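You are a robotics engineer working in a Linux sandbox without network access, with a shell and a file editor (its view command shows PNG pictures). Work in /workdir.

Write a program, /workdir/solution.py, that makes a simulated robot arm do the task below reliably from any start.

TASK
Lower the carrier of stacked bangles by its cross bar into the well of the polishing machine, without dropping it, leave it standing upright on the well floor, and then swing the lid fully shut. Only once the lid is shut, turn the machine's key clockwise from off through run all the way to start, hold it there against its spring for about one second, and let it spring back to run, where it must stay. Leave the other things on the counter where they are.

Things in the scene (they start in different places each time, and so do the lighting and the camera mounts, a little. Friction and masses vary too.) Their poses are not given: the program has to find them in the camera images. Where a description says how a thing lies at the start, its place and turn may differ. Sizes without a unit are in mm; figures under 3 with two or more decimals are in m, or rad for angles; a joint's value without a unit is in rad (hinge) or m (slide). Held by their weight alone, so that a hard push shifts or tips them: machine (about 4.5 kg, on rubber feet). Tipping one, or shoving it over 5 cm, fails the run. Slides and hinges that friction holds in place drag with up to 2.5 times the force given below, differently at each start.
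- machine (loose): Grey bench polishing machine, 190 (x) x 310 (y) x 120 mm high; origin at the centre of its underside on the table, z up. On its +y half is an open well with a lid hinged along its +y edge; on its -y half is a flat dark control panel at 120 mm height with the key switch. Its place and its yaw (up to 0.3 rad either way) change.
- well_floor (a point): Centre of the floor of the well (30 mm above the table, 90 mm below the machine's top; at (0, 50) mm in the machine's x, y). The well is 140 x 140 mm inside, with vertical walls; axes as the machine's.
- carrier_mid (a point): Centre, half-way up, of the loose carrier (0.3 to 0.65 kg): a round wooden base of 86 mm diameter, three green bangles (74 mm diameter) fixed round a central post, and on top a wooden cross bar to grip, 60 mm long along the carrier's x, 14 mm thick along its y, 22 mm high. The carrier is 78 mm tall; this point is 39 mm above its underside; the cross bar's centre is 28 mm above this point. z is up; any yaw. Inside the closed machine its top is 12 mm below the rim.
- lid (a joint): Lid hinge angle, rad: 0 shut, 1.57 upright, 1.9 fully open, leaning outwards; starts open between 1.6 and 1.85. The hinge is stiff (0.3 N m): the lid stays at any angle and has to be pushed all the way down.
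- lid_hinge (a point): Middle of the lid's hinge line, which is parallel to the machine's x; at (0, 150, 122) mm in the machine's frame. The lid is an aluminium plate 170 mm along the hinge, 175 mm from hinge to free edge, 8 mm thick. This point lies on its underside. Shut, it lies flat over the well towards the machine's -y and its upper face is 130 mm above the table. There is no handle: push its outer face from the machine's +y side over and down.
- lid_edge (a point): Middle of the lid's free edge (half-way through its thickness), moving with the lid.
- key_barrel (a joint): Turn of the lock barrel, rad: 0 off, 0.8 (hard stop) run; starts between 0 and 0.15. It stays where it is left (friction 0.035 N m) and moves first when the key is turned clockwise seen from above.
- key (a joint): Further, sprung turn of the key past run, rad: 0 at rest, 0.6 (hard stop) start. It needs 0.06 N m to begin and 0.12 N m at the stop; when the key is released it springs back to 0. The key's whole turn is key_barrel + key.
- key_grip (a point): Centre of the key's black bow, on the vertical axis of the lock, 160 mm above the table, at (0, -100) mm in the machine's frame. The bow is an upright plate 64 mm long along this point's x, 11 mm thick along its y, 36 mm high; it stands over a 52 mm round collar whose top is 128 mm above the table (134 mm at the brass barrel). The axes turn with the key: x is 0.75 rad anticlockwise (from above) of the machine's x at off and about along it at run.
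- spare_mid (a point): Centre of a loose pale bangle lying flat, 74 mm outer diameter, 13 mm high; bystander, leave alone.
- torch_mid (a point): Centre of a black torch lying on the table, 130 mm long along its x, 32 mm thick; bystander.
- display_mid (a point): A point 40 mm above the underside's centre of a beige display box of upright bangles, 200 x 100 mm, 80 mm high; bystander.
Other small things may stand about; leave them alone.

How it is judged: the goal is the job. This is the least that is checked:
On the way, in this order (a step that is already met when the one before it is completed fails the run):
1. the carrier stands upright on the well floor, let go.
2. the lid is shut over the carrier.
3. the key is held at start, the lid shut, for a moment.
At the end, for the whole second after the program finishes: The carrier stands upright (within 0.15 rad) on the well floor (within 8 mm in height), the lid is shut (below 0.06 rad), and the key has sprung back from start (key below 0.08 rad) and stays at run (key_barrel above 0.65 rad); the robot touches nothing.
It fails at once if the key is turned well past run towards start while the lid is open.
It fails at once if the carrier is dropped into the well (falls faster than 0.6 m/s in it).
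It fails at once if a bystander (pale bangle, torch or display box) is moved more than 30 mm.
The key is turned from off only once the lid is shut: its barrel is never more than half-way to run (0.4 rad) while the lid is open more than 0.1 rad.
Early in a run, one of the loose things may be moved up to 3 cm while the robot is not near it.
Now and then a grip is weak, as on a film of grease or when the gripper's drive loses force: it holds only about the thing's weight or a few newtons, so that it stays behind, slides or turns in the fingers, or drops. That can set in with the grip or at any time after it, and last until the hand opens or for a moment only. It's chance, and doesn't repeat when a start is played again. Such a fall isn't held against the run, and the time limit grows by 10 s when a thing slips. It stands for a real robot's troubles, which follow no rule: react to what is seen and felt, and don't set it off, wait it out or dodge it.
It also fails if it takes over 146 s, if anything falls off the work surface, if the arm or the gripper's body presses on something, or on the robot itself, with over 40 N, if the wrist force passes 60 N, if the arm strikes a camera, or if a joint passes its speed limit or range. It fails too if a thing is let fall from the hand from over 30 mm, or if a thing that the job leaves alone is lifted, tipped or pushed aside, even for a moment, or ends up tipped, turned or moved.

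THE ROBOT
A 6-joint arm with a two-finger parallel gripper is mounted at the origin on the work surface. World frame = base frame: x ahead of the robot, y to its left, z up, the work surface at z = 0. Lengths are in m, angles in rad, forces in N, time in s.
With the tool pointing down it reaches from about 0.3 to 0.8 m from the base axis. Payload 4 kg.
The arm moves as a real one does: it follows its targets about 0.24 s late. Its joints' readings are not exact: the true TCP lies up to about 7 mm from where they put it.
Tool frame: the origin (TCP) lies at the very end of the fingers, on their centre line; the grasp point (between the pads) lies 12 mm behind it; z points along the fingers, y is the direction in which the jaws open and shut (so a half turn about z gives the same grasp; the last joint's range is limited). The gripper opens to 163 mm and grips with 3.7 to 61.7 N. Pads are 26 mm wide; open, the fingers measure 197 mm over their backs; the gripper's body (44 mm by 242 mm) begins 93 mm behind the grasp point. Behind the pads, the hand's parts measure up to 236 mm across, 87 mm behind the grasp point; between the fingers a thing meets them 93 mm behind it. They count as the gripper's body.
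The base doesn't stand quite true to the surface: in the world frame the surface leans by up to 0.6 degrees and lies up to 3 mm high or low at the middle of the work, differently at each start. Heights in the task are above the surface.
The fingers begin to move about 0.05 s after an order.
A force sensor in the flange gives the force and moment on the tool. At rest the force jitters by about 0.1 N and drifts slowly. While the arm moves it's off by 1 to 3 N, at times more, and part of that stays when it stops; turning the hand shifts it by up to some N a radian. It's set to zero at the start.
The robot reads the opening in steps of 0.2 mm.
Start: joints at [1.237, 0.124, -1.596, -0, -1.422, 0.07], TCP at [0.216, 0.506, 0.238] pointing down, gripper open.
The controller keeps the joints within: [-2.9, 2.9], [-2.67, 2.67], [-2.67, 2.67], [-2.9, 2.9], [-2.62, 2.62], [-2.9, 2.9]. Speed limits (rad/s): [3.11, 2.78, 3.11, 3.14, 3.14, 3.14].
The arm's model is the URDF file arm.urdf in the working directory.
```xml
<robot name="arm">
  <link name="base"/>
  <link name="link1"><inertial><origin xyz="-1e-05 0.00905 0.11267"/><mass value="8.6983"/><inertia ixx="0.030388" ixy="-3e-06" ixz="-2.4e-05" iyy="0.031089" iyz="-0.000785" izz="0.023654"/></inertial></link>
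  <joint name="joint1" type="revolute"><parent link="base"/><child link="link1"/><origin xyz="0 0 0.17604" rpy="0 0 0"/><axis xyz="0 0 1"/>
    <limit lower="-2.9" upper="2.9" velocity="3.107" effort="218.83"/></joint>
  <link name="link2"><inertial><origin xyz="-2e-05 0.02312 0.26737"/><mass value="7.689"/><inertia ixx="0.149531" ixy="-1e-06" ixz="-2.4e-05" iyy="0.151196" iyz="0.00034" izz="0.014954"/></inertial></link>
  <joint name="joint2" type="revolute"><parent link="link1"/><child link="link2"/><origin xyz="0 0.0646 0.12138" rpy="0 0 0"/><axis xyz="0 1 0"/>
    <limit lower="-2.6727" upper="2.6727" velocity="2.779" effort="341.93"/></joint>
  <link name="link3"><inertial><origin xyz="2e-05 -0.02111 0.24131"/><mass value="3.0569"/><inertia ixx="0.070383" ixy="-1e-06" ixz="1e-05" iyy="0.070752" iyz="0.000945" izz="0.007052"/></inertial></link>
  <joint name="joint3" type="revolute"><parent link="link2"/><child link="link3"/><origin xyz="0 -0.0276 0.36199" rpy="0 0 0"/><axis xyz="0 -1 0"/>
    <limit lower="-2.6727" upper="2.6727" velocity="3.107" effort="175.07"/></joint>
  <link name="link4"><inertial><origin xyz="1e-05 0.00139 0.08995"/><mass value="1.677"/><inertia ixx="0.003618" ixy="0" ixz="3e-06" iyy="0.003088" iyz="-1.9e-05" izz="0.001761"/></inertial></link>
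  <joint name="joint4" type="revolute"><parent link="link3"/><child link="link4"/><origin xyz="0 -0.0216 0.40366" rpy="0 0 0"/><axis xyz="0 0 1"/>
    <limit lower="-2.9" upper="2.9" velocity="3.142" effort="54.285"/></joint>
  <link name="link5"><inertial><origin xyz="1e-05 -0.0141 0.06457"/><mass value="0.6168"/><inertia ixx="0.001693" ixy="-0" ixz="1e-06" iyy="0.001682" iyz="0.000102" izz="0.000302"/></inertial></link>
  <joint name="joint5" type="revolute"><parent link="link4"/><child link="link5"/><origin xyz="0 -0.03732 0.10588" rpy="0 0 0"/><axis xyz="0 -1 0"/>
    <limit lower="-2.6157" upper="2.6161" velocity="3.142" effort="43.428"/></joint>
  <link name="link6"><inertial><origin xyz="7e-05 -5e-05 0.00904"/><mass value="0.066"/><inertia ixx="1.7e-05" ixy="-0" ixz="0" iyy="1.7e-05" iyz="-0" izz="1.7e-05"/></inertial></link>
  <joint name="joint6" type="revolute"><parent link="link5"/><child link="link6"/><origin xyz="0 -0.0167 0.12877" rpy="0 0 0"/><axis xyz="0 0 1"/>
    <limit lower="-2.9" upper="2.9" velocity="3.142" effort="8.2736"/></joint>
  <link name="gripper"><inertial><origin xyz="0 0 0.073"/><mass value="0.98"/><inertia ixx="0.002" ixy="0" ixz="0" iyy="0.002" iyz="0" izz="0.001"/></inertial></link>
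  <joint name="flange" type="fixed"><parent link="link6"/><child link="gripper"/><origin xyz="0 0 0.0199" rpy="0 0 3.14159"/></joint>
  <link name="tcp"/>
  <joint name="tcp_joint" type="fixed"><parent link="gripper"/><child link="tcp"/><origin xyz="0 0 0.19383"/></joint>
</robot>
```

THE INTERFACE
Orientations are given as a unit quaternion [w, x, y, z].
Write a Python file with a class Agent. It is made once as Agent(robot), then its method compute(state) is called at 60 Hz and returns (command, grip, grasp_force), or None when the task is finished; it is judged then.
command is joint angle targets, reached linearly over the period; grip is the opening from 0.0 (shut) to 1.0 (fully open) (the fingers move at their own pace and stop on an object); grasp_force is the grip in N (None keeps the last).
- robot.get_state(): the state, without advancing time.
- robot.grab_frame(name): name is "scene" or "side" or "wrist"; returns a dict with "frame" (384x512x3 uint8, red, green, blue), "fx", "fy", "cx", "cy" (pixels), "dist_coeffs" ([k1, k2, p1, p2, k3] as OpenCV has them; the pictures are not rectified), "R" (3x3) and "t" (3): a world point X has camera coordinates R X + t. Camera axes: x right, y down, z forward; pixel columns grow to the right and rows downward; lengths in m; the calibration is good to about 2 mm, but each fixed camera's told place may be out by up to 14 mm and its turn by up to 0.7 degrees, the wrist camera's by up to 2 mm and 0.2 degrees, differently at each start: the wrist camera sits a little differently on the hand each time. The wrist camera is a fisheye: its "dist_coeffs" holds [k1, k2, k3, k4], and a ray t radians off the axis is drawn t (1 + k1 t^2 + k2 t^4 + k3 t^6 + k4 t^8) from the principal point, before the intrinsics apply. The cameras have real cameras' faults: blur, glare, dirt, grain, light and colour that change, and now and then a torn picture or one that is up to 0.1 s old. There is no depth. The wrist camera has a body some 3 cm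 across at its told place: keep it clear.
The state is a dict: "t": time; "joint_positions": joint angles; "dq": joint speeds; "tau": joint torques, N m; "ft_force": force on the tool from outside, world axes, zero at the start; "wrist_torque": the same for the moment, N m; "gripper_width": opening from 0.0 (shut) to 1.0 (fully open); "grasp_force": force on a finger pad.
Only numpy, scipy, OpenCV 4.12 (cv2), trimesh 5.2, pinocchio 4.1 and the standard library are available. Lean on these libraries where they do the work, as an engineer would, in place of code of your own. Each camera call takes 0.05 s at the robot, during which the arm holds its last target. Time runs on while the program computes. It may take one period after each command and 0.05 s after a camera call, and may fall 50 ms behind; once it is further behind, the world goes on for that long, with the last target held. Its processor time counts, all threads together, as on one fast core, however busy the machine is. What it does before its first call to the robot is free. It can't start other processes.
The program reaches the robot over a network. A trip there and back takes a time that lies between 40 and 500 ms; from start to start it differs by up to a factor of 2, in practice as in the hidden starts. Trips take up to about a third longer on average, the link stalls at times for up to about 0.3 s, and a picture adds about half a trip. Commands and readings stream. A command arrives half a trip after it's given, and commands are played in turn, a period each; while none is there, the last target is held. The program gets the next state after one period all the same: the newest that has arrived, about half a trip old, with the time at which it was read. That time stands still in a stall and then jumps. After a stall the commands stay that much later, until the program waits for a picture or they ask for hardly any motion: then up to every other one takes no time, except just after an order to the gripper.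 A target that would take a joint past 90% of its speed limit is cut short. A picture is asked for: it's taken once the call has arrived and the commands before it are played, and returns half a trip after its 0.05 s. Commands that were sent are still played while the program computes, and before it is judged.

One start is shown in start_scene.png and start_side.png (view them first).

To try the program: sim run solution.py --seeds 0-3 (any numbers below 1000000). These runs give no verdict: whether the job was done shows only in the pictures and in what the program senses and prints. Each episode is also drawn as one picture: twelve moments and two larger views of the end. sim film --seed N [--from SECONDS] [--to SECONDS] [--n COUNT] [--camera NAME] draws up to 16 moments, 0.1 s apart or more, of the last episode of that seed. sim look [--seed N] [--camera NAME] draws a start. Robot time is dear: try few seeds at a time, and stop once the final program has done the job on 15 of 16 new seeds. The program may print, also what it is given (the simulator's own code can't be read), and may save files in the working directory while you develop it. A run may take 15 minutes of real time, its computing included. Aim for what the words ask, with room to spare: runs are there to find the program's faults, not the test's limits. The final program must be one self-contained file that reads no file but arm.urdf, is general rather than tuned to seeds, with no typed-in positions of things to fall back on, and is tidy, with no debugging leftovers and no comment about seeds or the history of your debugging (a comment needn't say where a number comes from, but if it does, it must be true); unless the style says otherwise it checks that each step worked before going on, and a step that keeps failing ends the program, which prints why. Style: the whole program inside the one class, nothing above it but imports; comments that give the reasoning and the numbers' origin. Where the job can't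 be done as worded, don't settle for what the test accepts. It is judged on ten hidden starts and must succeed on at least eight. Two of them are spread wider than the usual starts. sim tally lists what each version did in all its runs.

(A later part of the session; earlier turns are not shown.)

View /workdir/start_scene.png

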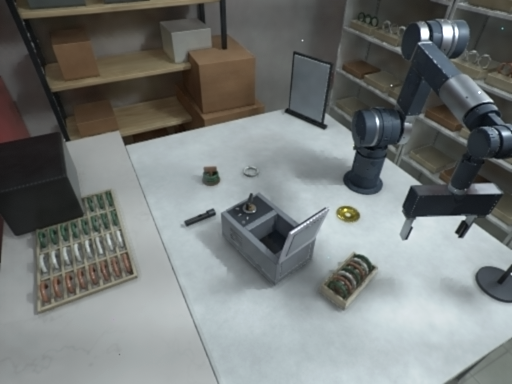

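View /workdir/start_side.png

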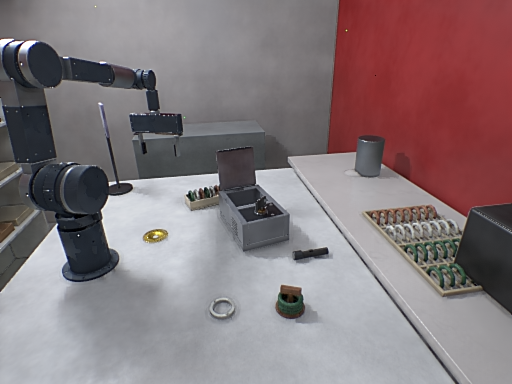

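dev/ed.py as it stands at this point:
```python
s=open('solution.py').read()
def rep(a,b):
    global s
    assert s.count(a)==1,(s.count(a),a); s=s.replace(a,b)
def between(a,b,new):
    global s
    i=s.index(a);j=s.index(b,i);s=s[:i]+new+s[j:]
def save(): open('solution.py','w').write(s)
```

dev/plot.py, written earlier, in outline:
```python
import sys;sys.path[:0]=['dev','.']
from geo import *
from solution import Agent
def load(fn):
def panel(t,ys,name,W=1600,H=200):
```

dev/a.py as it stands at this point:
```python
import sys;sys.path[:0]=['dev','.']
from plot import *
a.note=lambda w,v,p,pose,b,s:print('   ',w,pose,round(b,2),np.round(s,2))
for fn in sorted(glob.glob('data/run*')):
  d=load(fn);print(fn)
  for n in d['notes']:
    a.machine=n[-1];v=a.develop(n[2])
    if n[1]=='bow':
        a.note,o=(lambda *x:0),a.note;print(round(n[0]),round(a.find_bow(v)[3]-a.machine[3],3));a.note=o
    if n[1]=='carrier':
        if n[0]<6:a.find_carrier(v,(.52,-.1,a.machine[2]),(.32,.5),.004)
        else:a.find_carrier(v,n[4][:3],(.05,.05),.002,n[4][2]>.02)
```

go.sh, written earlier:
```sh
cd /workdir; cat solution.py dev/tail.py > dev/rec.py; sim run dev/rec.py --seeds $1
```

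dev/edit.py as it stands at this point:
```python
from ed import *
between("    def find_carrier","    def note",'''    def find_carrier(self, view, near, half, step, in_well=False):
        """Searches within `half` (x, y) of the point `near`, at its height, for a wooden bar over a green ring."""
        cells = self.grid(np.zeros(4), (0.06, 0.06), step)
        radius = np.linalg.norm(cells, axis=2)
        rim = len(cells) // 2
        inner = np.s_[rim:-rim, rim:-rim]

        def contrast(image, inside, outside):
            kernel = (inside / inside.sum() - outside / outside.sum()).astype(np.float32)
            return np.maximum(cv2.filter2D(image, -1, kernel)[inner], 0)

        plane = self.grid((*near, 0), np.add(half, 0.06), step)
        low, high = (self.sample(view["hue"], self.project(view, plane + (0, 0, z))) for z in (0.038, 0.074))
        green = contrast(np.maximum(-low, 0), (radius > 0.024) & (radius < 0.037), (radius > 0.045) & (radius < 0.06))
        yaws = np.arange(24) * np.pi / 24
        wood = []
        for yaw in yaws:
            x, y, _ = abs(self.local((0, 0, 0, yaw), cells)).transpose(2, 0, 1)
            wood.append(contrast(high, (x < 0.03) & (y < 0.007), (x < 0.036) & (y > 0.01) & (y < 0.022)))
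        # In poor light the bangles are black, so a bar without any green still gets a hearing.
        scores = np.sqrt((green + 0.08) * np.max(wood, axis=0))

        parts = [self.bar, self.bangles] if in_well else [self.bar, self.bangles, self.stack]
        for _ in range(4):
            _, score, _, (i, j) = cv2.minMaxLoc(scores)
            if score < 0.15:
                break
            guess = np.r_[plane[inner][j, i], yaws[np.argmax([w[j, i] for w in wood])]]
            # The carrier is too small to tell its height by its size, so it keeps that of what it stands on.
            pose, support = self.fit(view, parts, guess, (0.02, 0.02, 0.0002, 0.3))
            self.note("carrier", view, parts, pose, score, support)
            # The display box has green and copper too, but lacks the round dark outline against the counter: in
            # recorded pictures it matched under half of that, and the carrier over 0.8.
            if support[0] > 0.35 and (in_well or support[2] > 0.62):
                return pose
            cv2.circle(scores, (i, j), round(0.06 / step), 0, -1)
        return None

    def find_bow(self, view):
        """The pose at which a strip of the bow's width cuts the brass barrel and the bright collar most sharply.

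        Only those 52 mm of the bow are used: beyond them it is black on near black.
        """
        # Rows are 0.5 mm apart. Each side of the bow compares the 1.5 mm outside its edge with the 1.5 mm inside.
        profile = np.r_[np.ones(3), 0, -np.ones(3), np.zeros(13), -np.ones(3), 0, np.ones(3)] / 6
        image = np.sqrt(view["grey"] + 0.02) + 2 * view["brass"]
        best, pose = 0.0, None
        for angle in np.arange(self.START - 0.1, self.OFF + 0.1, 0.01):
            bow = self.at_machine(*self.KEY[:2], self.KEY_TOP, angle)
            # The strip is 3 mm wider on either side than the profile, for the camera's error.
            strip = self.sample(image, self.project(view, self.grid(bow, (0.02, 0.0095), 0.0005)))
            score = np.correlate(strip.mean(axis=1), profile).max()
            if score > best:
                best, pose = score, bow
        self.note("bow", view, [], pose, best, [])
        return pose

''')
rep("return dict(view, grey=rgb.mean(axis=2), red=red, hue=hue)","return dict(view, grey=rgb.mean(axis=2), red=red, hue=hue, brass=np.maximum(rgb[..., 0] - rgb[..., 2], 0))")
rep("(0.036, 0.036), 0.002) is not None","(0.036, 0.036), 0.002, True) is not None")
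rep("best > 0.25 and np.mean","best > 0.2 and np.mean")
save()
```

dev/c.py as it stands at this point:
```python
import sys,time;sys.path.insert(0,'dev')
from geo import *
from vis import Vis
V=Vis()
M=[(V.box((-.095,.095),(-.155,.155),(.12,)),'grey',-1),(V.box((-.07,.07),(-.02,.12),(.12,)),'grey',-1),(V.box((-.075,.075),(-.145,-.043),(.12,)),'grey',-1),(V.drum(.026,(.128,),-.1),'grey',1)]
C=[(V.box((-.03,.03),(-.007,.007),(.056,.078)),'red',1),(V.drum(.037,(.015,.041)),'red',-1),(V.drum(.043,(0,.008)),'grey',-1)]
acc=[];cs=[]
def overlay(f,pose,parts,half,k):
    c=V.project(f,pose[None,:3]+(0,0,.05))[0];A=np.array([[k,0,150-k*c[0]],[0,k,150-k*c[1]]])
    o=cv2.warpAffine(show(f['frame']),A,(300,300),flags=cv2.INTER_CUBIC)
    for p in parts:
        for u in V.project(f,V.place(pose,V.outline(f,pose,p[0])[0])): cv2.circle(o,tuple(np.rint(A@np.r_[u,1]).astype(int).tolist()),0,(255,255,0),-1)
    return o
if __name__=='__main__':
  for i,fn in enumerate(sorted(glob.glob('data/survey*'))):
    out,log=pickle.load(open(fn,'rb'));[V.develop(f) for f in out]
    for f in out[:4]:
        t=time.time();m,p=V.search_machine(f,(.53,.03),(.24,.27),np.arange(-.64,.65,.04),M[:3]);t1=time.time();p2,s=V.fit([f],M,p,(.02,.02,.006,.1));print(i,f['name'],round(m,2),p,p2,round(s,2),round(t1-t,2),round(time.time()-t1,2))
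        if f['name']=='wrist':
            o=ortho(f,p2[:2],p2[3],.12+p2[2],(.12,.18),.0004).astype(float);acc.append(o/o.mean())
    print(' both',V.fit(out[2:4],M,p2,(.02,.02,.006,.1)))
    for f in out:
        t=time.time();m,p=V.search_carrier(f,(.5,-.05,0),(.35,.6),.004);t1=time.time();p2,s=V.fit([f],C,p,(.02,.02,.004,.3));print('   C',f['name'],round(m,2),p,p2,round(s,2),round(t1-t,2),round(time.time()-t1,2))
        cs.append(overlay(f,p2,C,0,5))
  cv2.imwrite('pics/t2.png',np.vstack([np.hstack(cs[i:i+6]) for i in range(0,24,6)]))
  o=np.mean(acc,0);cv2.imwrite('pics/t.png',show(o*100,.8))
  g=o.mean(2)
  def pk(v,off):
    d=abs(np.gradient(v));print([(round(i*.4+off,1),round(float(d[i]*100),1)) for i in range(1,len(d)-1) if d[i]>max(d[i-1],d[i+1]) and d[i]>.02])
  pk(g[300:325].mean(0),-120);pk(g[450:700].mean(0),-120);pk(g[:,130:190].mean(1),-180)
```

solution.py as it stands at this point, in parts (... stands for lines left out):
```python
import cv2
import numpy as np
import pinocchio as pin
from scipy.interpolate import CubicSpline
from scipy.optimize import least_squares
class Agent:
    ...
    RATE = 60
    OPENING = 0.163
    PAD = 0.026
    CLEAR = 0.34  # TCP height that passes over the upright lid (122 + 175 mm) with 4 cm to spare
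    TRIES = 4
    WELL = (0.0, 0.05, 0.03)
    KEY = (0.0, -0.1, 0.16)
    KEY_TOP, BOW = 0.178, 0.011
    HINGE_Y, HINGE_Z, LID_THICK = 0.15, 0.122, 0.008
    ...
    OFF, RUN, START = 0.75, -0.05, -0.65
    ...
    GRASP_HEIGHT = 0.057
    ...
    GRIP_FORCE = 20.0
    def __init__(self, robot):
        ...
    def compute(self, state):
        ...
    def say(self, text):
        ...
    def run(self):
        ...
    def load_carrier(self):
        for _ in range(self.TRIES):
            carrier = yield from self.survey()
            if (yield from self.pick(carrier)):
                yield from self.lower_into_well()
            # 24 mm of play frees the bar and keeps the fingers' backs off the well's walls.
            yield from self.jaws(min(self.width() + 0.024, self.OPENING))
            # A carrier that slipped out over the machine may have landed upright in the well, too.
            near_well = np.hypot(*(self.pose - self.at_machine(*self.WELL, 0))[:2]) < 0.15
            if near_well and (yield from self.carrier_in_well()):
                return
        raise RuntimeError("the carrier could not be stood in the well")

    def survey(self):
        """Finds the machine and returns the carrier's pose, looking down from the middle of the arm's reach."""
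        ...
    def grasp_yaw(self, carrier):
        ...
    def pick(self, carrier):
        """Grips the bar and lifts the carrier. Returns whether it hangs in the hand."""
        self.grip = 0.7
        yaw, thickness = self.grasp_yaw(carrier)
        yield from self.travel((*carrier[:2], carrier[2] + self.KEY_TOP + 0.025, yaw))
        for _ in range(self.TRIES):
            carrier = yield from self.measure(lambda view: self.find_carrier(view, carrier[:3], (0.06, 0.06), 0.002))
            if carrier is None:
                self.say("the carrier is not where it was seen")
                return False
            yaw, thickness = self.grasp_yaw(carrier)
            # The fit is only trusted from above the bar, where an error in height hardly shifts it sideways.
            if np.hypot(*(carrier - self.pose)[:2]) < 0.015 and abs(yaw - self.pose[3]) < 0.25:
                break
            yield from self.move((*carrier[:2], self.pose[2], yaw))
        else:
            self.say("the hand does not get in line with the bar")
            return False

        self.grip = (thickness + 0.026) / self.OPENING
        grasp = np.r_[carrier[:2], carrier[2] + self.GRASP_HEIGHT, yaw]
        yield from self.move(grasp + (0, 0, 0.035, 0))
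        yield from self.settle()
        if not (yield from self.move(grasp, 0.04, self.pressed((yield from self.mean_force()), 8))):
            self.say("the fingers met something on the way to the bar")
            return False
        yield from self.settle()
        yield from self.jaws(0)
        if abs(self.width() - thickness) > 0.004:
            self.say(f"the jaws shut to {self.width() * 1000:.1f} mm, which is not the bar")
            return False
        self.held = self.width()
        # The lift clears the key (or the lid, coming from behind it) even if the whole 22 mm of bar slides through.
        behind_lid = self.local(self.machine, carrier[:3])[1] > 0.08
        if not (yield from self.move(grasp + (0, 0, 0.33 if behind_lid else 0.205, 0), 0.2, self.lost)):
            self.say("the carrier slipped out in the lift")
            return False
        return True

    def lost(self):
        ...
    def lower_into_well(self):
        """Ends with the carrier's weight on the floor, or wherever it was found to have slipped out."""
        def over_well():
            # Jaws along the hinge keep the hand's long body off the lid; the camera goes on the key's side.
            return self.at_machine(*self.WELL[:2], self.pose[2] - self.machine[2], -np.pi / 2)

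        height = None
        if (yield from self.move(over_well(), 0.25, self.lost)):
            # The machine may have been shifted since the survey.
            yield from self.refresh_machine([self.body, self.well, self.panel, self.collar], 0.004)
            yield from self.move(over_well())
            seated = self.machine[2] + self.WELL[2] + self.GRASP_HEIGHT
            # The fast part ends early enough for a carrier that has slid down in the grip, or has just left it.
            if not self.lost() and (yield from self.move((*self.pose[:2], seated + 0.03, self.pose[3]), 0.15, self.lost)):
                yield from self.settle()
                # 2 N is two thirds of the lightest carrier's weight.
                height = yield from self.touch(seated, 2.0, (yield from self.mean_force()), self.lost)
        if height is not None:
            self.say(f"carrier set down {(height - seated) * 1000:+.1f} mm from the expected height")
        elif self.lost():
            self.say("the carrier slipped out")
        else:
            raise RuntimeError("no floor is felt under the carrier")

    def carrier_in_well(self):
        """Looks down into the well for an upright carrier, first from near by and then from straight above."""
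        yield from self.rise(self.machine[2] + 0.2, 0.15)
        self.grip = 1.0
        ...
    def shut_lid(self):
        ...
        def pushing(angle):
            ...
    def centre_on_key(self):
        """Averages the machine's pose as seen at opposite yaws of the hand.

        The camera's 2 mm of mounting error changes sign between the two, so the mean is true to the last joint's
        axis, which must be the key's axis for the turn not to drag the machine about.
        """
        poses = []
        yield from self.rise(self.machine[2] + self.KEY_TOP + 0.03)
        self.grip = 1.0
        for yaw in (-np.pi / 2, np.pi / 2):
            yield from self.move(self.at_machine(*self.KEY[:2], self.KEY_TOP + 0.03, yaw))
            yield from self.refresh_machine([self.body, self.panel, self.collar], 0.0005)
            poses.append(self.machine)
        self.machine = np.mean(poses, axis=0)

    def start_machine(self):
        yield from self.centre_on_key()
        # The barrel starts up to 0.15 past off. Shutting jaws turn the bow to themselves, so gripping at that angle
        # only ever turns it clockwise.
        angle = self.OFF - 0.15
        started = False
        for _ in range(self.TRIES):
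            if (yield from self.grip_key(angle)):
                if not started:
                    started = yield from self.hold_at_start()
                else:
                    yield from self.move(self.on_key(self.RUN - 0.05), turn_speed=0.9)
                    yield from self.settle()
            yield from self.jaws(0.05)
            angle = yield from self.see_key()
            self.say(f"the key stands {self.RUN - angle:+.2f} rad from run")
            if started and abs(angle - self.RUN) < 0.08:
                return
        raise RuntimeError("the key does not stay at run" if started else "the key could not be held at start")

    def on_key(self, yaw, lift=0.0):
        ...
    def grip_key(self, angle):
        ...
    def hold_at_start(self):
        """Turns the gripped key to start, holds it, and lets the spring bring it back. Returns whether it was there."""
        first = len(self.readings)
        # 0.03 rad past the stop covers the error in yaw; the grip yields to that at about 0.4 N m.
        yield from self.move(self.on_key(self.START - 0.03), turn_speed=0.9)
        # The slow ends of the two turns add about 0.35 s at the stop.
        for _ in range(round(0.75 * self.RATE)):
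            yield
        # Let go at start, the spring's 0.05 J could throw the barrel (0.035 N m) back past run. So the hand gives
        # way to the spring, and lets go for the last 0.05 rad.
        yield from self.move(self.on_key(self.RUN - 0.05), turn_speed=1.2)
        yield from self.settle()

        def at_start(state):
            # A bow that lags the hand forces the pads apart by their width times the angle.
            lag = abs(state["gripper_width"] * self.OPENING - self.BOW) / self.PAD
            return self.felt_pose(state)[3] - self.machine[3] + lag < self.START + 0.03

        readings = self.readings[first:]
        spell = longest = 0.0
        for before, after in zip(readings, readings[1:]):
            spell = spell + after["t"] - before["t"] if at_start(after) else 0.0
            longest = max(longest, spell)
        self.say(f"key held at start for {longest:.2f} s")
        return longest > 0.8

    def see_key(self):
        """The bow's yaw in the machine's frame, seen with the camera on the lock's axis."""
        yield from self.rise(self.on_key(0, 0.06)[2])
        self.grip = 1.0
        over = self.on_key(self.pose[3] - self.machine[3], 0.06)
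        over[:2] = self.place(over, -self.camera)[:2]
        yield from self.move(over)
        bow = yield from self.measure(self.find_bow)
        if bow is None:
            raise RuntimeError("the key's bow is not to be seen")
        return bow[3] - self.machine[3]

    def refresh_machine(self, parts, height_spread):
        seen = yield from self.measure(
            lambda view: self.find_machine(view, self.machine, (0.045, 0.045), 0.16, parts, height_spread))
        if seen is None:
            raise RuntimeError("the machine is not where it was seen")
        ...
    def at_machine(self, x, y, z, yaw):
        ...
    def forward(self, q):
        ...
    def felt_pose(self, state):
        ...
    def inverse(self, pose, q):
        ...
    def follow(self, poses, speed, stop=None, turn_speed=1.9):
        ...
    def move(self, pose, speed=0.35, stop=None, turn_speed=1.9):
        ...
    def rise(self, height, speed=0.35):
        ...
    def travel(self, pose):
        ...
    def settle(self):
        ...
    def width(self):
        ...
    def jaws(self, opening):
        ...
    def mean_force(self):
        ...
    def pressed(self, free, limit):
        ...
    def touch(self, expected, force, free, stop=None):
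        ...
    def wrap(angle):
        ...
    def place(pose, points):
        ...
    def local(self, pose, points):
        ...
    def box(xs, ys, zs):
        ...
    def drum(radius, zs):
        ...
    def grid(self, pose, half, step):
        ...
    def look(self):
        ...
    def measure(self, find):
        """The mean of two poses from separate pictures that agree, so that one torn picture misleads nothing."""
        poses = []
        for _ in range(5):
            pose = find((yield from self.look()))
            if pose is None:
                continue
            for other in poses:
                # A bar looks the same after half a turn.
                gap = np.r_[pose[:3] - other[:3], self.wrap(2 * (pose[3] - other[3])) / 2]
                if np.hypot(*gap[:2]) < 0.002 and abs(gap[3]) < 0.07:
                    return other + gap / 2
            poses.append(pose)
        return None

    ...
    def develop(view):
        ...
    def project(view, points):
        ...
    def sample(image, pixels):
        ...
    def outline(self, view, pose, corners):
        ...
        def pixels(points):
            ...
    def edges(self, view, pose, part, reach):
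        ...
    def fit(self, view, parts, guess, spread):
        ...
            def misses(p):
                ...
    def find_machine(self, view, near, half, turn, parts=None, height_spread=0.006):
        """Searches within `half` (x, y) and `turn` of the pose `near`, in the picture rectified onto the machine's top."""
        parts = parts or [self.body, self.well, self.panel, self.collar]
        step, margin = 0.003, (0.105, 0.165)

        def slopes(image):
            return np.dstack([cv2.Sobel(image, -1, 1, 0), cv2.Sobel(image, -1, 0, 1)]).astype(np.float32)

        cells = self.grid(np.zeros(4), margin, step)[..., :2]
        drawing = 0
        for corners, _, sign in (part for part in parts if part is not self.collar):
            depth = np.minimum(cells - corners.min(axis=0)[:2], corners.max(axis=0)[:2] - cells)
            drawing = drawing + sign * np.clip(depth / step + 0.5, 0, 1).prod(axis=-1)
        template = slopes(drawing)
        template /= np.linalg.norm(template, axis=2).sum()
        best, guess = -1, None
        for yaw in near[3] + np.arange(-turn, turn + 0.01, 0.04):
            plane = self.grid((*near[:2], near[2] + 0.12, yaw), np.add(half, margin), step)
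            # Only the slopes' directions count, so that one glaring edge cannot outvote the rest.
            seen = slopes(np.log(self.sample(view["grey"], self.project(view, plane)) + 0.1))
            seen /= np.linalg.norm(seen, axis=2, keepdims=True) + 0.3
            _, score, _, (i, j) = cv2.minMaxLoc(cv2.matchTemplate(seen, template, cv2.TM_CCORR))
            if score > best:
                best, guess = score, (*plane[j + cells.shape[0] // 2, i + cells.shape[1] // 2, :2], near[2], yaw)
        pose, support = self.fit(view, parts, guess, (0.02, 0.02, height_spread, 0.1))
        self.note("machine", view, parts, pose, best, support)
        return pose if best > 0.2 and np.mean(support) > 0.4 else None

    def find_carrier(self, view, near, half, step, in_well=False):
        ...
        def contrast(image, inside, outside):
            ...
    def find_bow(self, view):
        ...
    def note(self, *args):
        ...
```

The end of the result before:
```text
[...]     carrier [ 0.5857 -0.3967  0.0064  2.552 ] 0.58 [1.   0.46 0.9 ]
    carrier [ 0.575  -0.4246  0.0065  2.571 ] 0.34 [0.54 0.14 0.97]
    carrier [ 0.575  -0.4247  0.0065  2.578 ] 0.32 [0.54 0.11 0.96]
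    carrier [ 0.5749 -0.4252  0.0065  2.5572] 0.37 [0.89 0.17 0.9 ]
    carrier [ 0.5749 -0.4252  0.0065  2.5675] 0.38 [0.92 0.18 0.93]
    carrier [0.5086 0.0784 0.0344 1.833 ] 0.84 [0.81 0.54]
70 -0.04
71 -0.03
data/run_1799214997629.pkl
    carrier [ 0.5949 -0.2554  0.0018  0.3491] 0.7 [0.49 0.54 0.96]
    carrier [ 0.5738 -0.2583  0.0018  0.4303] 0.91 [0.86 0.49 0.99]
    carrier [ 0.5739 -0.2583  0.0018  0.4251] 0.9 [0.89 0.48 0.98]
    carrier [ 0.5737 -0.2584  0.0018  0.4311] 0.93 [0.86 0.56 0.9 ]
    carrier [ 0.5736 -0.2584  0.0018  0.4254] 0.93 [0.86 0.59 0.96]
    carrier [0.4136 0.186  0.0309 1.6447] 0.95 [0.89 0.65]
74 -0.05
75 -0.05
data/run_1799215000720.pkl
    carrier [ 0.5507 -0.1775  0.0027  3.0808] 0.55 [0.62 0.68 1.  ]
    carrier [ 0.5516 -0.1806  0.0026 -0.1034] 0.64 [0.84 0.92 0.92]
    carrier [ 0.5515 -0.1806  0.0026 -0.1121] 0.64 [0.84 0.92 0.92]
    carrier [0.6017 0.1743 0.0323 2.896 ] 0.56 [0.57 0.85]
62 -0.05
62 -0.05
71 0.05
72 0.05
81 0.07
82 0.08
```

```bash
cd /workdir; cat > dev/edit.py <<'E'
from ed import *
rep('''                    yield from self.move(self.on_key(self.RUN - 0.05), turn_speed=0.9)
                    yield from self.settle()
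''','''                    # The barrel may drag with 0.09 N m, which the spring only passes on 0.3 rad beyond run.
                    yield from self.move(self.on_key(self.RUN - 0.35), turn_speed=0.9)
                    yield from self.ease_back()
''')
rep('''        # Let go at start, the spring's 0.05 J could throw the barrel (0.035 N m) back past run. So the hand gives
        # way to the spring, and lets go for the last 0.05 rad.
        yield from self.move(self.on_key(self.RUN - 0.05), turn_speed=1.2)
        yield from self.settle()
''','''        yield from self.ease_back()
''')
rep('''    def see_key(self):''','''    def ease_back(self):
        # Let go at start, the spring's 0.05 J could throw the barrel (0.035 N m) back past run. So the hand gives
        # way to the spring, and only lets go for the last 0.05 rad.
        yield from self.move(self.on_key(self.RUN - 0.05), turn_speed=1.2)
        yield from self.settle()

    def see_key(self):''')
between("        poses = []\n        yield from self.rise(self.machine[2] + self.KEY_TOP","    def start_machine",'''        yield from self.rise(self.on_key(0, 0.06)[2])
        self.grip = 1.0
        other = None
        for yaw in (-np.pi / 2, np.pi / 2) * 2:
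            yield from self.move(self.on_key(yaw, 0.06))
            # The height is kept as the lid's touch gave it.
            yield from self.refresh_machine([self.body, self.panel, self.collar], 0.0005)
            # The camera's errors, doubled, explain a gap of up to 8 mm; more is a false fit.
            if other is not None and np.hypot(*(self.machine - other)[:2]) < 0.008:
                self.machine = (self.machine + other) / 2
                return
            other = self.machine
        raise RuntimeError("the pictures of the key disagree")

''')
rep('''            if (yield from self.pick(carrier)):
                yield from self.lower_into_well()
''','''            seated = (yield from self.pick(carrier)) and (yield from self.lower_into_well())
''')
rep('''            if near_well and (yield from self.carrier_in_well()):
                return
''','''            if near_well and (yield from self.carrier_in_well()):
                return
            if seated:
                self.say("the well is too dark to see into, but the carrier was felt to stand on its floor")
                return
''')
rep('''        """Ends with the carrier's weight on the floor, or wherever it was found to have slipped out."""''',
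'''        """Returns whether the floor took the carrier's weight at the height at which it must stand upright."""''')
rep('''        if height is not None:
            self.say(f"carrier set down {(height - seated) * 1000:+.1f} mm from the expected height")
        elif self.lost():
            self.say("the carrier slipped out")
        else:
            raise RuntimeError("no floor is felt under the carrier")
''','''        if self.lost():
            self.say("the carrier slipped out")
            return False
        if height is None:
            raise RuntimeError("no floor is felt under the carrier")
        self.say(f"carrier set down {(height - seated) * 1000:+.1f} mm from the expected height")
        # Tilted by 0.15 rad, the base's edge would have touched 6 mm early.
        return abs(height - seated) < 0.006
''')
rep('''            if support[0] > 0.35 and (in_well or support[2] > 0.62):''','''            if support[0] > 0.35 and (score > 0.25 if in_well else support[2] > 0.62):''')
save()
E
PYTHONPATH=dev python dev/edit.py
cat > dev/a.py <<'E'
import sys;sys.path[:0]=['dev','.']
from plot import *
for fn in sorted(glob.glob('data/survey*')):
    out,log=pickle.load(open(fn,'rb'))
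    for f in out[2:4]:
        a.note=lambda *x:0
        v=a.develop(f);m=a.find_machine(v,(.53,0,0,0),(.27,.33),.68)
        a.note=lambda w,v,p,pose,b,s:print('   ',w,pose,round(b,2),np.round(s,2))
        print('empty well',a.find_carrier(v,a.place(m,a.WELL),(.036,.036),.002,True),'display',a.find_carrier(v,(.52,.35,0),(.32,.3),.004))
E
python dev/a.py | grep empty; bash dev/go.sh 4-7
```

```text
empty well None display None
empty well None display None
empty well None display None
empty well None display None
empty well None display None
empty well None display None
empty well None display None
empty well None display None
seed 4: ran (67.86 s, 0.64 s of it while the program computed)
  peaks (forces smoothed over 0.04 s; joint_speed as a share of its limit): {'wrist_N': 17.82, 'joint_speed': 0.6}
  printed:
       5.0   machine [ 0.5673  0.026   0.0053 -0.2384] 0.70 [0.89 1.   1.   0.8 ]
       5.0   carrier [ 0.6547 -0.2449  0.0053  1.925 ] 0.90 [0.62 0.89 0.98]
       9.4   carrier [ 0.6444 -0.2329  0.0053  1.879 ] 0.90 [0.68 0.92 0.95]
      10.0   carrier [ 0.6445 -0.2329  0.0053  1.8514] 0.90 [0.78 0.93 0.95]
      11.6   carrier [ 0.6445 -0.2328  0.0052  1.8636] 0.90 [0.59 0.93 0.96]
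      12.1   carrier [ 0.6445 -0.2328  0.0052  1.8592] 0.90 [0.62 0.93 0.96]
      21.4   machine [ 0.5676  0.0252  0.0053 -0.2379] 0.66 [0.8  0.72 1.   0.73]
      21.9   machine [ 0.5676  0.0252  0.0053 -0.2378] 0.66 [0.8  0.73 0.97 0.71]
      30.8 s  carrier set down -0.1 mm from the expected height
      34.2   carrier [0.578  0.0737 0.0353 1.3102] 0.96 [0.78 0.93]
      34.2 s  the carrier stands in the well
      45.0 s  lid shut, +1.9 mm from the expected height
      47.8   machine [ 0.5671  0.0247  0.0067 -0.2395] 0.56 [0.55 0.98 0.68]
      48.3   machine [ 0.5671  0.0248  0.0067 -0.2392] 0.56 [0.55 0.98 0.66]
      52.2   machine [ 0.5684  0.0259  0.0075 -0.2338] 0.75 [0.76 0.99 0.68]
      52.7   machine [ 0.5684  0.0258  0.0075 -0.2334] 0.75 [0.76 0.99 0.66]
      62.4 s  key held at start for 1.13 s
      65.7   bow [ 0.5443 -0.0719  0.1851 -0.2865] 0.37 []
      66.2   bow [ 0.5443 -0.0719  0.1851 -0.2865] 0.37 []
      66.2 s  the key stands -0.00 rad from run
      66.2 s  done
    data/run_1799215176234.pkl
seed 5: ran (81.98 s, 1.12 s of it while the program computed)
  peaks (forces smoothed over 0.04 s; joint_speed as a share of its limit): {'wrist_N': 19.32, 'joint_speed': 0.6}
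  printed:
       5.0   machine [ 0.521   0.0348  0.0036 -0.1164] 0.69 [0.83 0.69 0.95 0.66]
       5.0   carrier [ 0.5202 -0.2026  0.0036  2.129 ] 0.61 [1.   0.32 0.85]
       9.2   carrier [ 0.5408 -0.2239  0.0036  2.1196] 0.70 [0.76 0.44 0.86]
       9.7   carrier [ 0.5406 -0.2237  0.0036  2.1093] 0.72 [0.89 0.44 0.79]
      11.5   carrier [ 0.5406 -0.2239  0.0036  2.1024] 0.71 [0.65 0.3  0.87]
      12.0   carrier [ 0.5405 -0.2239  0.0036  2.0919] 0.71 [0.73 0.34 0.86]
      17.5 s  the carrier slipped out in the lift
      21.9   machine [ 0.521   0.0348  0.0035 -0.1157] 0.69 [0.84 0.65 0.94 0.51]
      21.9   carrier [ 0.5355 -0.216   0.0035  2.0953] 0.68 [1.   0.28 0.93]
      26.0   carrier [ 0.5372 -0.2245  0.0035  2.0648] 0.73 [0.81 0.37 0.86]
      26.6   carrier [ 0.5375 -0.2249  0.0035  2.0955] 0.73 [0.84 0.38 0.87]
      35.9   machine [ 0.5214  0.0343  0.0027 -0.115 ] 0.65 [0.69 0.5  0.69 0.37]
      36.5   machine [ 0.5213  0.0344  0.0027 -0.1149] 0.65 [0.7  0.5  0.66 0.37]
      44.4 s  carrier set down +3.9 mm from the expected height
      47.8   carrier [0.5264 0.0841 0.0327 1.3804] 0.59 [0.76 0.31]
      47.8 s  the carrier stands in the well
      59.0 s  lid shut, +0.4 mm from the expected height
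      61.8   machine [ 0.521   0.0326  0.0026 -0.1173] 0.51 [0.53 0.63 0.37]
      62.3   machine [ 0.521   0.0326  0.0026 -0.117 ] 0.51 [0.54 0.65 0.34]
      66.3   machine [ 0.525   0.0353  0.0017 -0.1176] 0.68 [0.79 0.55 0.39]
      66.8   machine [ 0.5249  0.0353  0.0017 -0.1184] 0.68 [0.79 0.58 0.39]
      76.5 s  key held at start for 1.13 s
      79.8   bow [ 0.5112 -0.0654  0.1802 -0.1376] 0.19 []
      80.4   bow [ 0.5112 -0.0654  0.1802 -0.1476] 0.19 []
      80.4 s  the key stands -0.03 rad from run
      80.4 s  done
    data/run_1799215190725.pkl
seed 6: ran (77.01 s, 0.63 s of it while the program computed)
  peaks (forces smoothed over 0.04 s; joint_speed as a share of its limit): {'wrist_N': 20.74, 'joint_speed': 0.6}
  printed:
       5.3   machine [ 0.5397  0.023   0.0067 -0.0632] 0.76 [0.95 0.99 1.   0.9 ]
       5.3   carrier [ 0.5622 -0.3578  0.0067  2.1026] 0.80 [0.51 0.89 0.95]
      10.5   carrier [ 0.5432 -0.373   0.0067  2.2243] 0.61 [1.   0.87 0.87]
      11.3   carrier [ 0.5433 -0.3735  0.0067  2.2282] 0.60 [0.95 0.86 0.94]
      13.4   carrier [ 0.5431 -0.3736  0.0067  2.2144] 0.60 [0.95 0.82 0.94]
      14.1   carrier [ 0.543  -0.3735  0.0067  2.2146] 0.59 [0.89 0.77 0.96]
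      25.2   machine [ 0.54    0.0225  0.0071 -0.0637] 0.73 [0.84 0.87 1.   0.83]
      25.9   machine [ 0.54    0.0225  0.007  -0.064 ] 0.72 [0.82 0.83 0.99 0.85]
      35.6 s  carrier set down +0.5 mm from the expected height
      39.6   carrier [0.5414 0.073  0.0371 1.5098] 0.53 [0.97 0.9 ]
      39.6 s  the carrier stands in the well
      51.7 s  lid shut, -0.3 mm from the expected height
      54.9   machine [ 0.5398  0.0221  0.0068 -0.0659] 0.55 [0.6  0.96 0.85]
      55.6   machine [ 0.5397  0.022   0.0068 -0.0647] 0.58 [0.58 0.8  0.85]
      59.9   machine [ 0.5424  0.0208  0.0067 -0.064 ] 0.76 [0.83 0.87 0.8 ]
      60.6   machine [ 0.5424  0.0206  0.0067 -0.0641] 0.76 [0.82 0.74 0.83]
      70.7 s  key held at start for 1.12 s
      74.5   bow [ 0.5346 -0.0784  0.1847 -0.0947] 0.25 []
      75.3   bow [ 0.5346 -0.0784  0.1847 -0.0947] 0.26 []
      75.3 s  the key stands -0.02 rad from run
      75.3 s  done
    data/run_1799215180833.pkl
seed 7: ran (71.88 s, 0.65 s of it while the program computed)
  peaks (forces smoothed over 0.04 s; joint_speed as a share of its limit): {'wrist_N': 18.01, 'joint_speed': 0.6}
  printed:
       5.2   machine [ 0.57    0.0446  0.0049 -0.154 ] 0.68 [0.78 0.96 1.   0.76]
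       5.2   carrier [ 0.587  -0.3976  0.0049  1.8349] 0.81 [0.49 0.82 0.98]
      10.5   carrier [ 0.5848 -0.4073  0.0049  1.9805] 0.77 [0.89 0.65 0.93]
      11.2   carrier [ 0.5848 -0.4072  0.0049  1.9762] 0.78 [0.86 0.66 0.93]
      22.1   machine [ 0.5936  0.0521  0.0058 -0.154 ] 0.59 [0.76 0.64 1.   0.68]
      22.8   machine [ 0.5936  0.0521  0.0057 -0.1539] 0.59 [0.77 0.61 1.   0.68]
      31.4 s  carrier set down +3.5 mm from the expected height
      35.2   carrier [0.6017 0.1018 0.0357 1.4446] 0.93 [0.97 0.69]
      35.2 s  the carrier stands in the well
      47.2 s  lid shut, -0.2 mm from the expected height
      50.3   machine [ 0.5931  0.0507  0.0058 -0.1548] 0.39 [0.5  0.79 0.8 ]
      50.9   machine [ 0.593   0.0507  0.0058 -0.1546] 0.39 [0.5  0.71 0.85]
      55.1   machine [ 0.5941  0.0507  0.0058 -0.154 ] 0.73 [0.8  0.98 0.46]
      55.8   machine [ 0.5941  0.0507  0.0058 -0.1542] 0.73 [0.81 0.98 0.44]
      65.8 s  key held at start for 1.13 s
      69.5   bow [ 0.5782 -0.0481  0.1838 -0.2044] 0.34 []
      70.2   bow [ 0.5782 -0.0481  0.1838 -0.2044] 0.34 []
      70.2 s  the key stands -0.00 rad from run
      70.2 s  done
    data/run_1799215180019.pkl
seed 4 drawn, picture: /workdir/pics/film_13_4.png
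seed 5 drawn, picture: /workdir/pics/film_13_5.png
seed 6 drawn, picture: /workdir/pics/film_13_6.png
seed 7 drawn, picture: /workdir/pics/film_13_7.png
4 run
```

```bash
cd /workdir; python dev/plot.py data/run_1799215190725.pkl 12 48; sim film --seed 5 --from 16 --to 19 --n 12 --camera side
```

View /workdir/pics/p.png

View /workdir/pics/film_13_5.png

```text
picture: /workdir/pics/part_0_5.png
```

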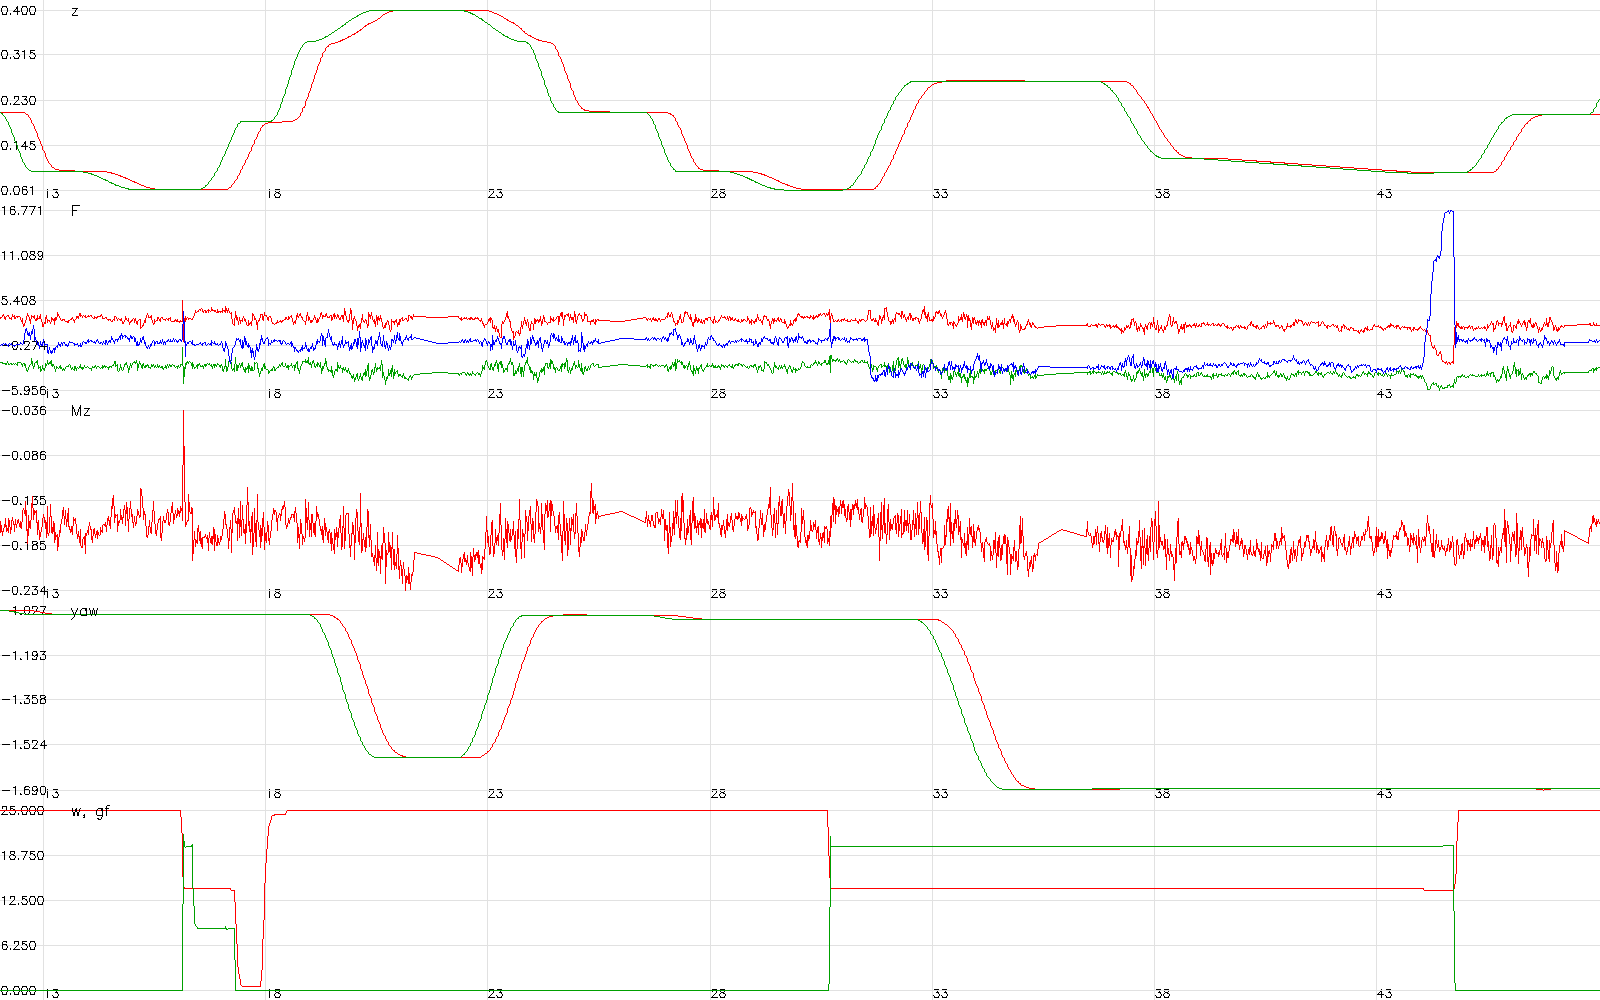

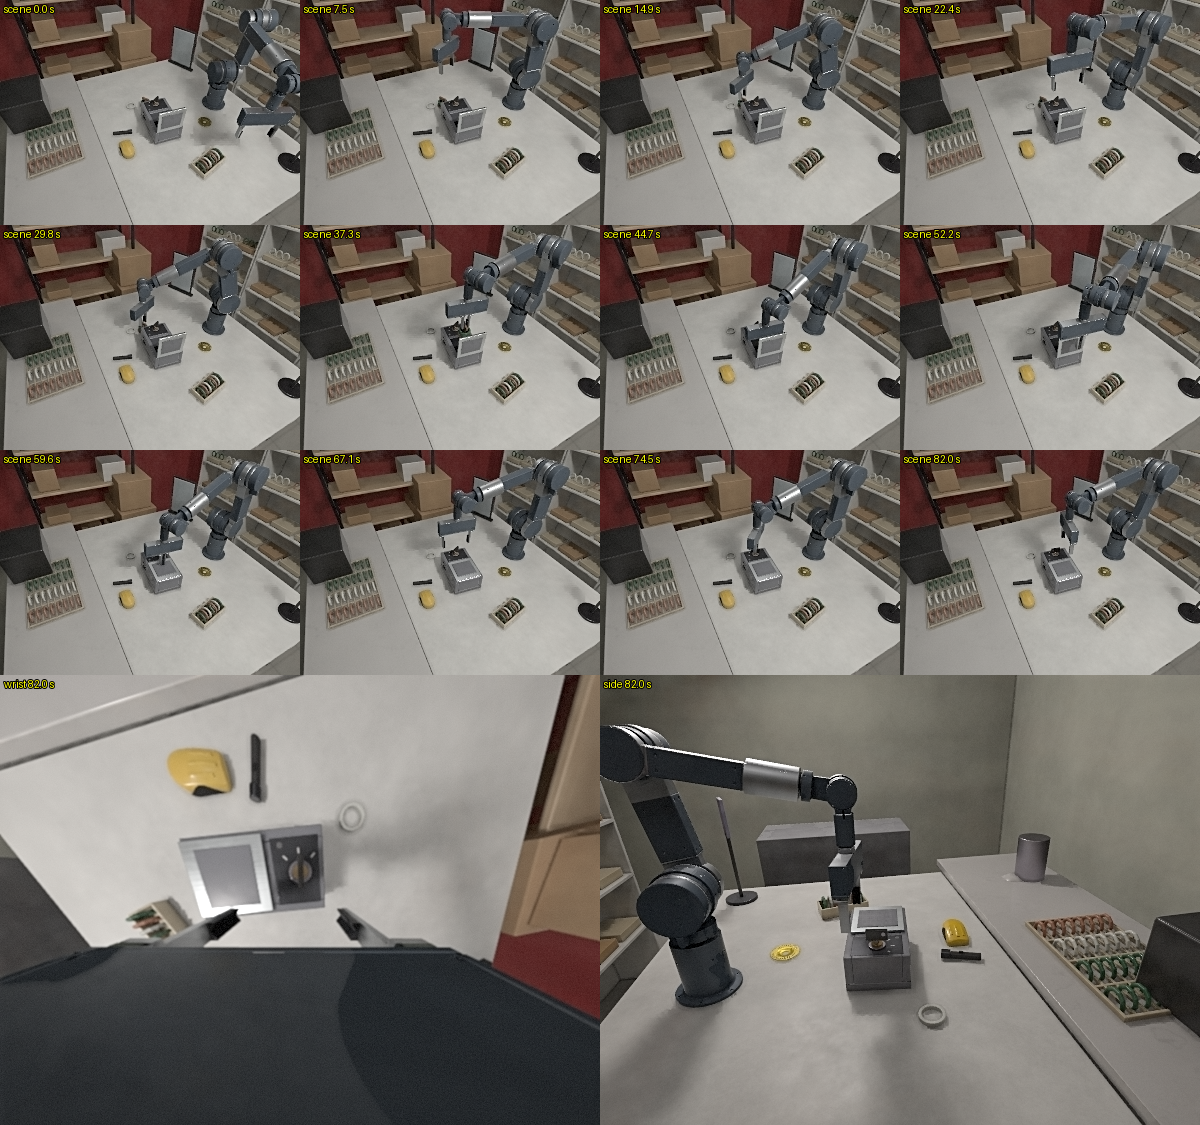

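```bash
cd /workdir; cat > dev/edit.py <<'E'
from ed import *
rep('''        self.held = self.width()
''','''        if self.state["grasp_force"] < 0.75 * self.GRIP_FORCE:
            self.say(f"the pads press with only {self.state['grasp_force']:.0f} N, too little to lift with")
            return False
        self.held = self.width()
''')
rep("np.mean(support) > 0.4 else","np.mean(support) > 0.33 else")
save()
E
PYTHONPATH=dev python dev/edit.py
cat > dev/dry.py <<'E'
import sys;sys.path[:0]=['.']
import numpy as np
from solution import Agent
rng=np.random.default_rng(0)
class D(Agent):
    def say(s,t): s.last=t
    def look(s):
        s.camera=np.array([.0713,-.021,.174]);yield
    def find_machine(s,*a): return s.M.copy()
    def find_carrier(s,*a): return s.Cc.copy()
    def find_bow(s,v): return s.at_machine(0,0,0,s.RUN)
    def touch(s,e,*a):
        yield from s.move((*s.pose[:2],e,s.pose[3]));return e
    def grasp_yaw(s,c):
        y,t=super().grasp_yaw(c);s.th=t;return y,t
    def grip_key(s,an):
        s.th=.011;return (yield from super().grip_key(an))
bad=0;vm=0;ends=0;N=80;ql=[]
for i in range(N):
    a=D(None);a.th=0;a.M=np.array([rng.uniform(.36,.72),rng.uniform(-.15,.25),0,rng.uniform(-.5,.5)])
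    while 1:
        a.Cc=np.array([rng.uniform(.33,.78),rng.uniform(-.55,-.05),0,rng.uniform(0,3.14)])
        if (abs(a.local(a.M,a.Cc[:3])[:2])>(.15,.21)).any() and np.hypot(*a.Cc[:2])<.85:break
    q=np.array([1.237,.124,-1.596,0,-1.422,.07]);g=1;t=0
    while 1:
        r=a.compute(dict(t=t,joint_positions=q,dq=q*0,ft_force=np.zeros(3),gripper_width=max(g,a.th/.163),grasp_force=20));t+=1/60
        if r is None:break
        vm=max(vm,abs(r[0]-q).max()*60);q,g=r[:2];ql.append(q)
    if a.last!='done':bad+=1;print(a.M.round(2),a.Cc.round(2),a.last)
print(bad,N,vm,np.min(ql,0).round(2),np.max(ql,0).round(2))
E
python dev/dry.py
mk(){ cat solution.py dev/tail.py > dev/inj_$1.py; cat >> dev/inj_$1.py <<E

_Rec=Agent
class Agent(_Rec):
    n=0;k=0
    def compute(s,st):
        r=super().compute(st)
        if r is None: return r
        q,g,f=r
        if s.held and s.n<18 and (s.n or ($2)):
            s.n+=1;g=.2
        if s.held and s.k<$4 and (s.k or (g==0 and abs(st['gripper_width']*.163-.011)<.001 and s.pose[2]>.14 and s.pose[2]<.165 and np.hypot(*(s.pose-s.on_key(0))[:2])<.01 and s.pose[3]-s.machine[3]<$3)):
            s.k+=1;g=max(g,.03/.163)
        return q,g,f
E
}
mk a "s.pose[2]>.25 and g==0" -0.3 150; mk b "g==0 and np.hypot(*(s.pose-s.at_machine(*s.WELL,0))[:2])<.002 and s.pose[2]<.25" 0.4 200
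sim run dev/inj_a.py --seeds 4; sim run dev/inj_b.py --seeds 7
```

```text
0 80 1.8998992269825432 [-0.91 -0.71 -2.32 -0.02 -1.85 -2.24] [ 1.24  1.14 -0.5   0.   -1.04  2.72]
seed 4: ran (95.51 s, 1.09 s of it while the program computed)
  peaks (forces smoothed over 0.04 s; joint_speed as a share of its limit): {'wrist_N': 17.91, 'joint_speed': 0.6}
  printed:
       5.0   machine [ 0.5673  0.026   0.0053 -0.2384] 0.70 [0.89 1.   1.   0.8 ]
       5.0   carrier [ 0.6547 -0.2449  0.0053  1.925 ] 0.90 [0.62 0.89 0.98]
       9.4   carrier [ 0.6444 -0.233   0.0053  1.8679] 0.89 [0.7  0.92 0.95]
       9.9   carrier [ 0.6445 -0.2328  0.0053  1.894 ] 0.90 [0.62 0.93 0.96]
      11.5   carrier [ 0.6444 -0.2328  0.0052  1.8537] 0.90 [0.62 0.93 0.96]
      12.1   carrier [ 0.6444 -0.2328  0.0052  1.8495] 0.90 [0.57 0.93 0.96]
      18.4 s  the carrier slipped out
      22.6   machine [ 0.5673  0.026   0.0053 -0.2373] 0.70 [0.88 1.   1.   0.83]
      22.6   carrier [ 0.637  -0.2471  0.0053  1.6896] 0.83 [0.68 0.89 0.98]
      26.9   carrier [ 0.6355 -0.2506  0.0053  1.8404] 0.87 [0.59 0.92 0.94]
      27.5   carrier [ 0.6356 -0.2506  0.0053  1.8424] 0.85 [0.54 0.89 0.93]
      36.9   machine [ 0.5676  0.0252  0.0053 -0.2376] 0.66 [0.79 0.74 0.96 0.73]
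      37.4   machine [ 0.5676  0.0252  0.0053 -0.2377] 0.66 [0.79 0.74 1.   0.78]
      46.3 s  carrier set down -0.2 mm from the expected height
      49.7   carrier [0.578  0.0739 0.0353 1.2959] 0.96 [0.81 0.93]
      49.7 s  the carrier stands in the well
      60.5 s  lid shut, +1.8 mm from the expected height
      63.3   machine [ 0.567   0.0247  0.0067 -0.2389] 0.56 [0.56 0.91 0.73]
      63.8   machine [ 0.5671  0.0248  0.0067 -0.2393] 0.56 [0.56 0.9  0.73]
      67.7   machine [ 0.5684  0.0258  0.0075 -0.234 ] 0.75 [0.76 0.99 0.66]
      68.2   machine [ 0.5684  0.0258  0.0075 -0.2336] 0.75 [0.76 0.96 0.88]
      77.9 s  key held at start for 0.00 s
      81.2   bow [ 0.5443 -0.0719  0.1851 -0.2765] 0.37 []
      81.7   bow [ 0.5443 -0.0719  0.1851 -0.2865] 0.38 []
      81.7 s  the key stands -0.01 rad from run
      90.1 s  key held at start for 1.03 s
      93.4   bow [ 0.5443 -0.0719  0.1851 -0.2865] 0.37 []
      93.9   bow [ 0.5443 -0.0719  0.1851 -0.2865] 0.37 []
      93.9 s  the key stands -0.00 rad from run
      93.9 s  done
    data/run_1799215330841.pkl
seed 4 drawn, picture: /workdir/pics/film_14_4.png
1 run
seed 7: ran (77.22 s, 0.5 s of it while the program computed)
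  peaks (forces smoothed over 0.04 s; joint_speed as a share of its limit): {'wrist_N': 17.68, 'joint_speed': 0.6}
  printed:
       5.2   machine [ 0.57    0.0446  0.0049 -0.154 ] 0.68 [0.78 0.96 1.   0.76]
       5.2   carrier [ 0.587  -0.3976  0.0049  1.8349] 0.81 [0.49 0.82 0.98]
      10.4   carrier [ 0.5848 -0.4074  0.0049  1.9853] 0.77 [0.89 0.65 0.92]
      11.1   carrier [ 0.5848 -0.4073  0.0049  1.9825] 0.79 [0.89 0.66 0.94]
      22.0   machine [ 0.5936  0.0521  0.0059 -0.154 ] 0.60 [0.73 0.63 1.   0.68]
      22.7   machine [ 0.5936  0.0521  0.0058 -0.1539] 0.59 [0.72 0.56 1.   0.68]
      24.1 s  the carrier slipped out
      27.3   carrier [0.6211 0.1019 0.0358 1.4717] 0.85 [0.84 0.65]
      27.3 s  the carrier stands in the well
      39.3 s  lid shut, -0.2 mm from the expected height
      42.3   machine [ 0.5931  0.0507  0.0058 -0.1548] 0.39 [0.5  0.76 0.85]
      43.0   machine [ 0.5931  0.0507  0.0058 -0.1547] 0.40 [0.5  0.71 0.85]
      47.4   machine [ 0.5942  0.0507  0.0058 -0.1544] 0.73 [0.81 0.98 0.49]
      48.1   machine [ 0.5942  0.0506  0.0058 -0.1542] 0.74 [0.81 0.98 0.46]
      58.1 s  key held at start for 0.00 s
      61.8   bow [ 0.5783 -0.0481  0.1838 -0.1645] 0.33 []
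      62.4   bow [ 0.5783 -0.0481  0.1838 -0.1645] 0.33 []
      62.4 s  the key stands -0.04 rad from run
      71.2 s  key held at start for 1.06 s
      74.8   bow [ 0.5783 -0.0481  0.1838 -0.2145] 0.33 []
      75.5   bow [ 0.5783 -0.0481  0.1838 -0.2145] 0.34 []
      75.5 s  the key stands +0.01 rad from run
      75.5 s  done
    data/run_1799215386253.pkl
seed 7 drawn, picture: /workdir/pics/film_15_7.png
1 run
```

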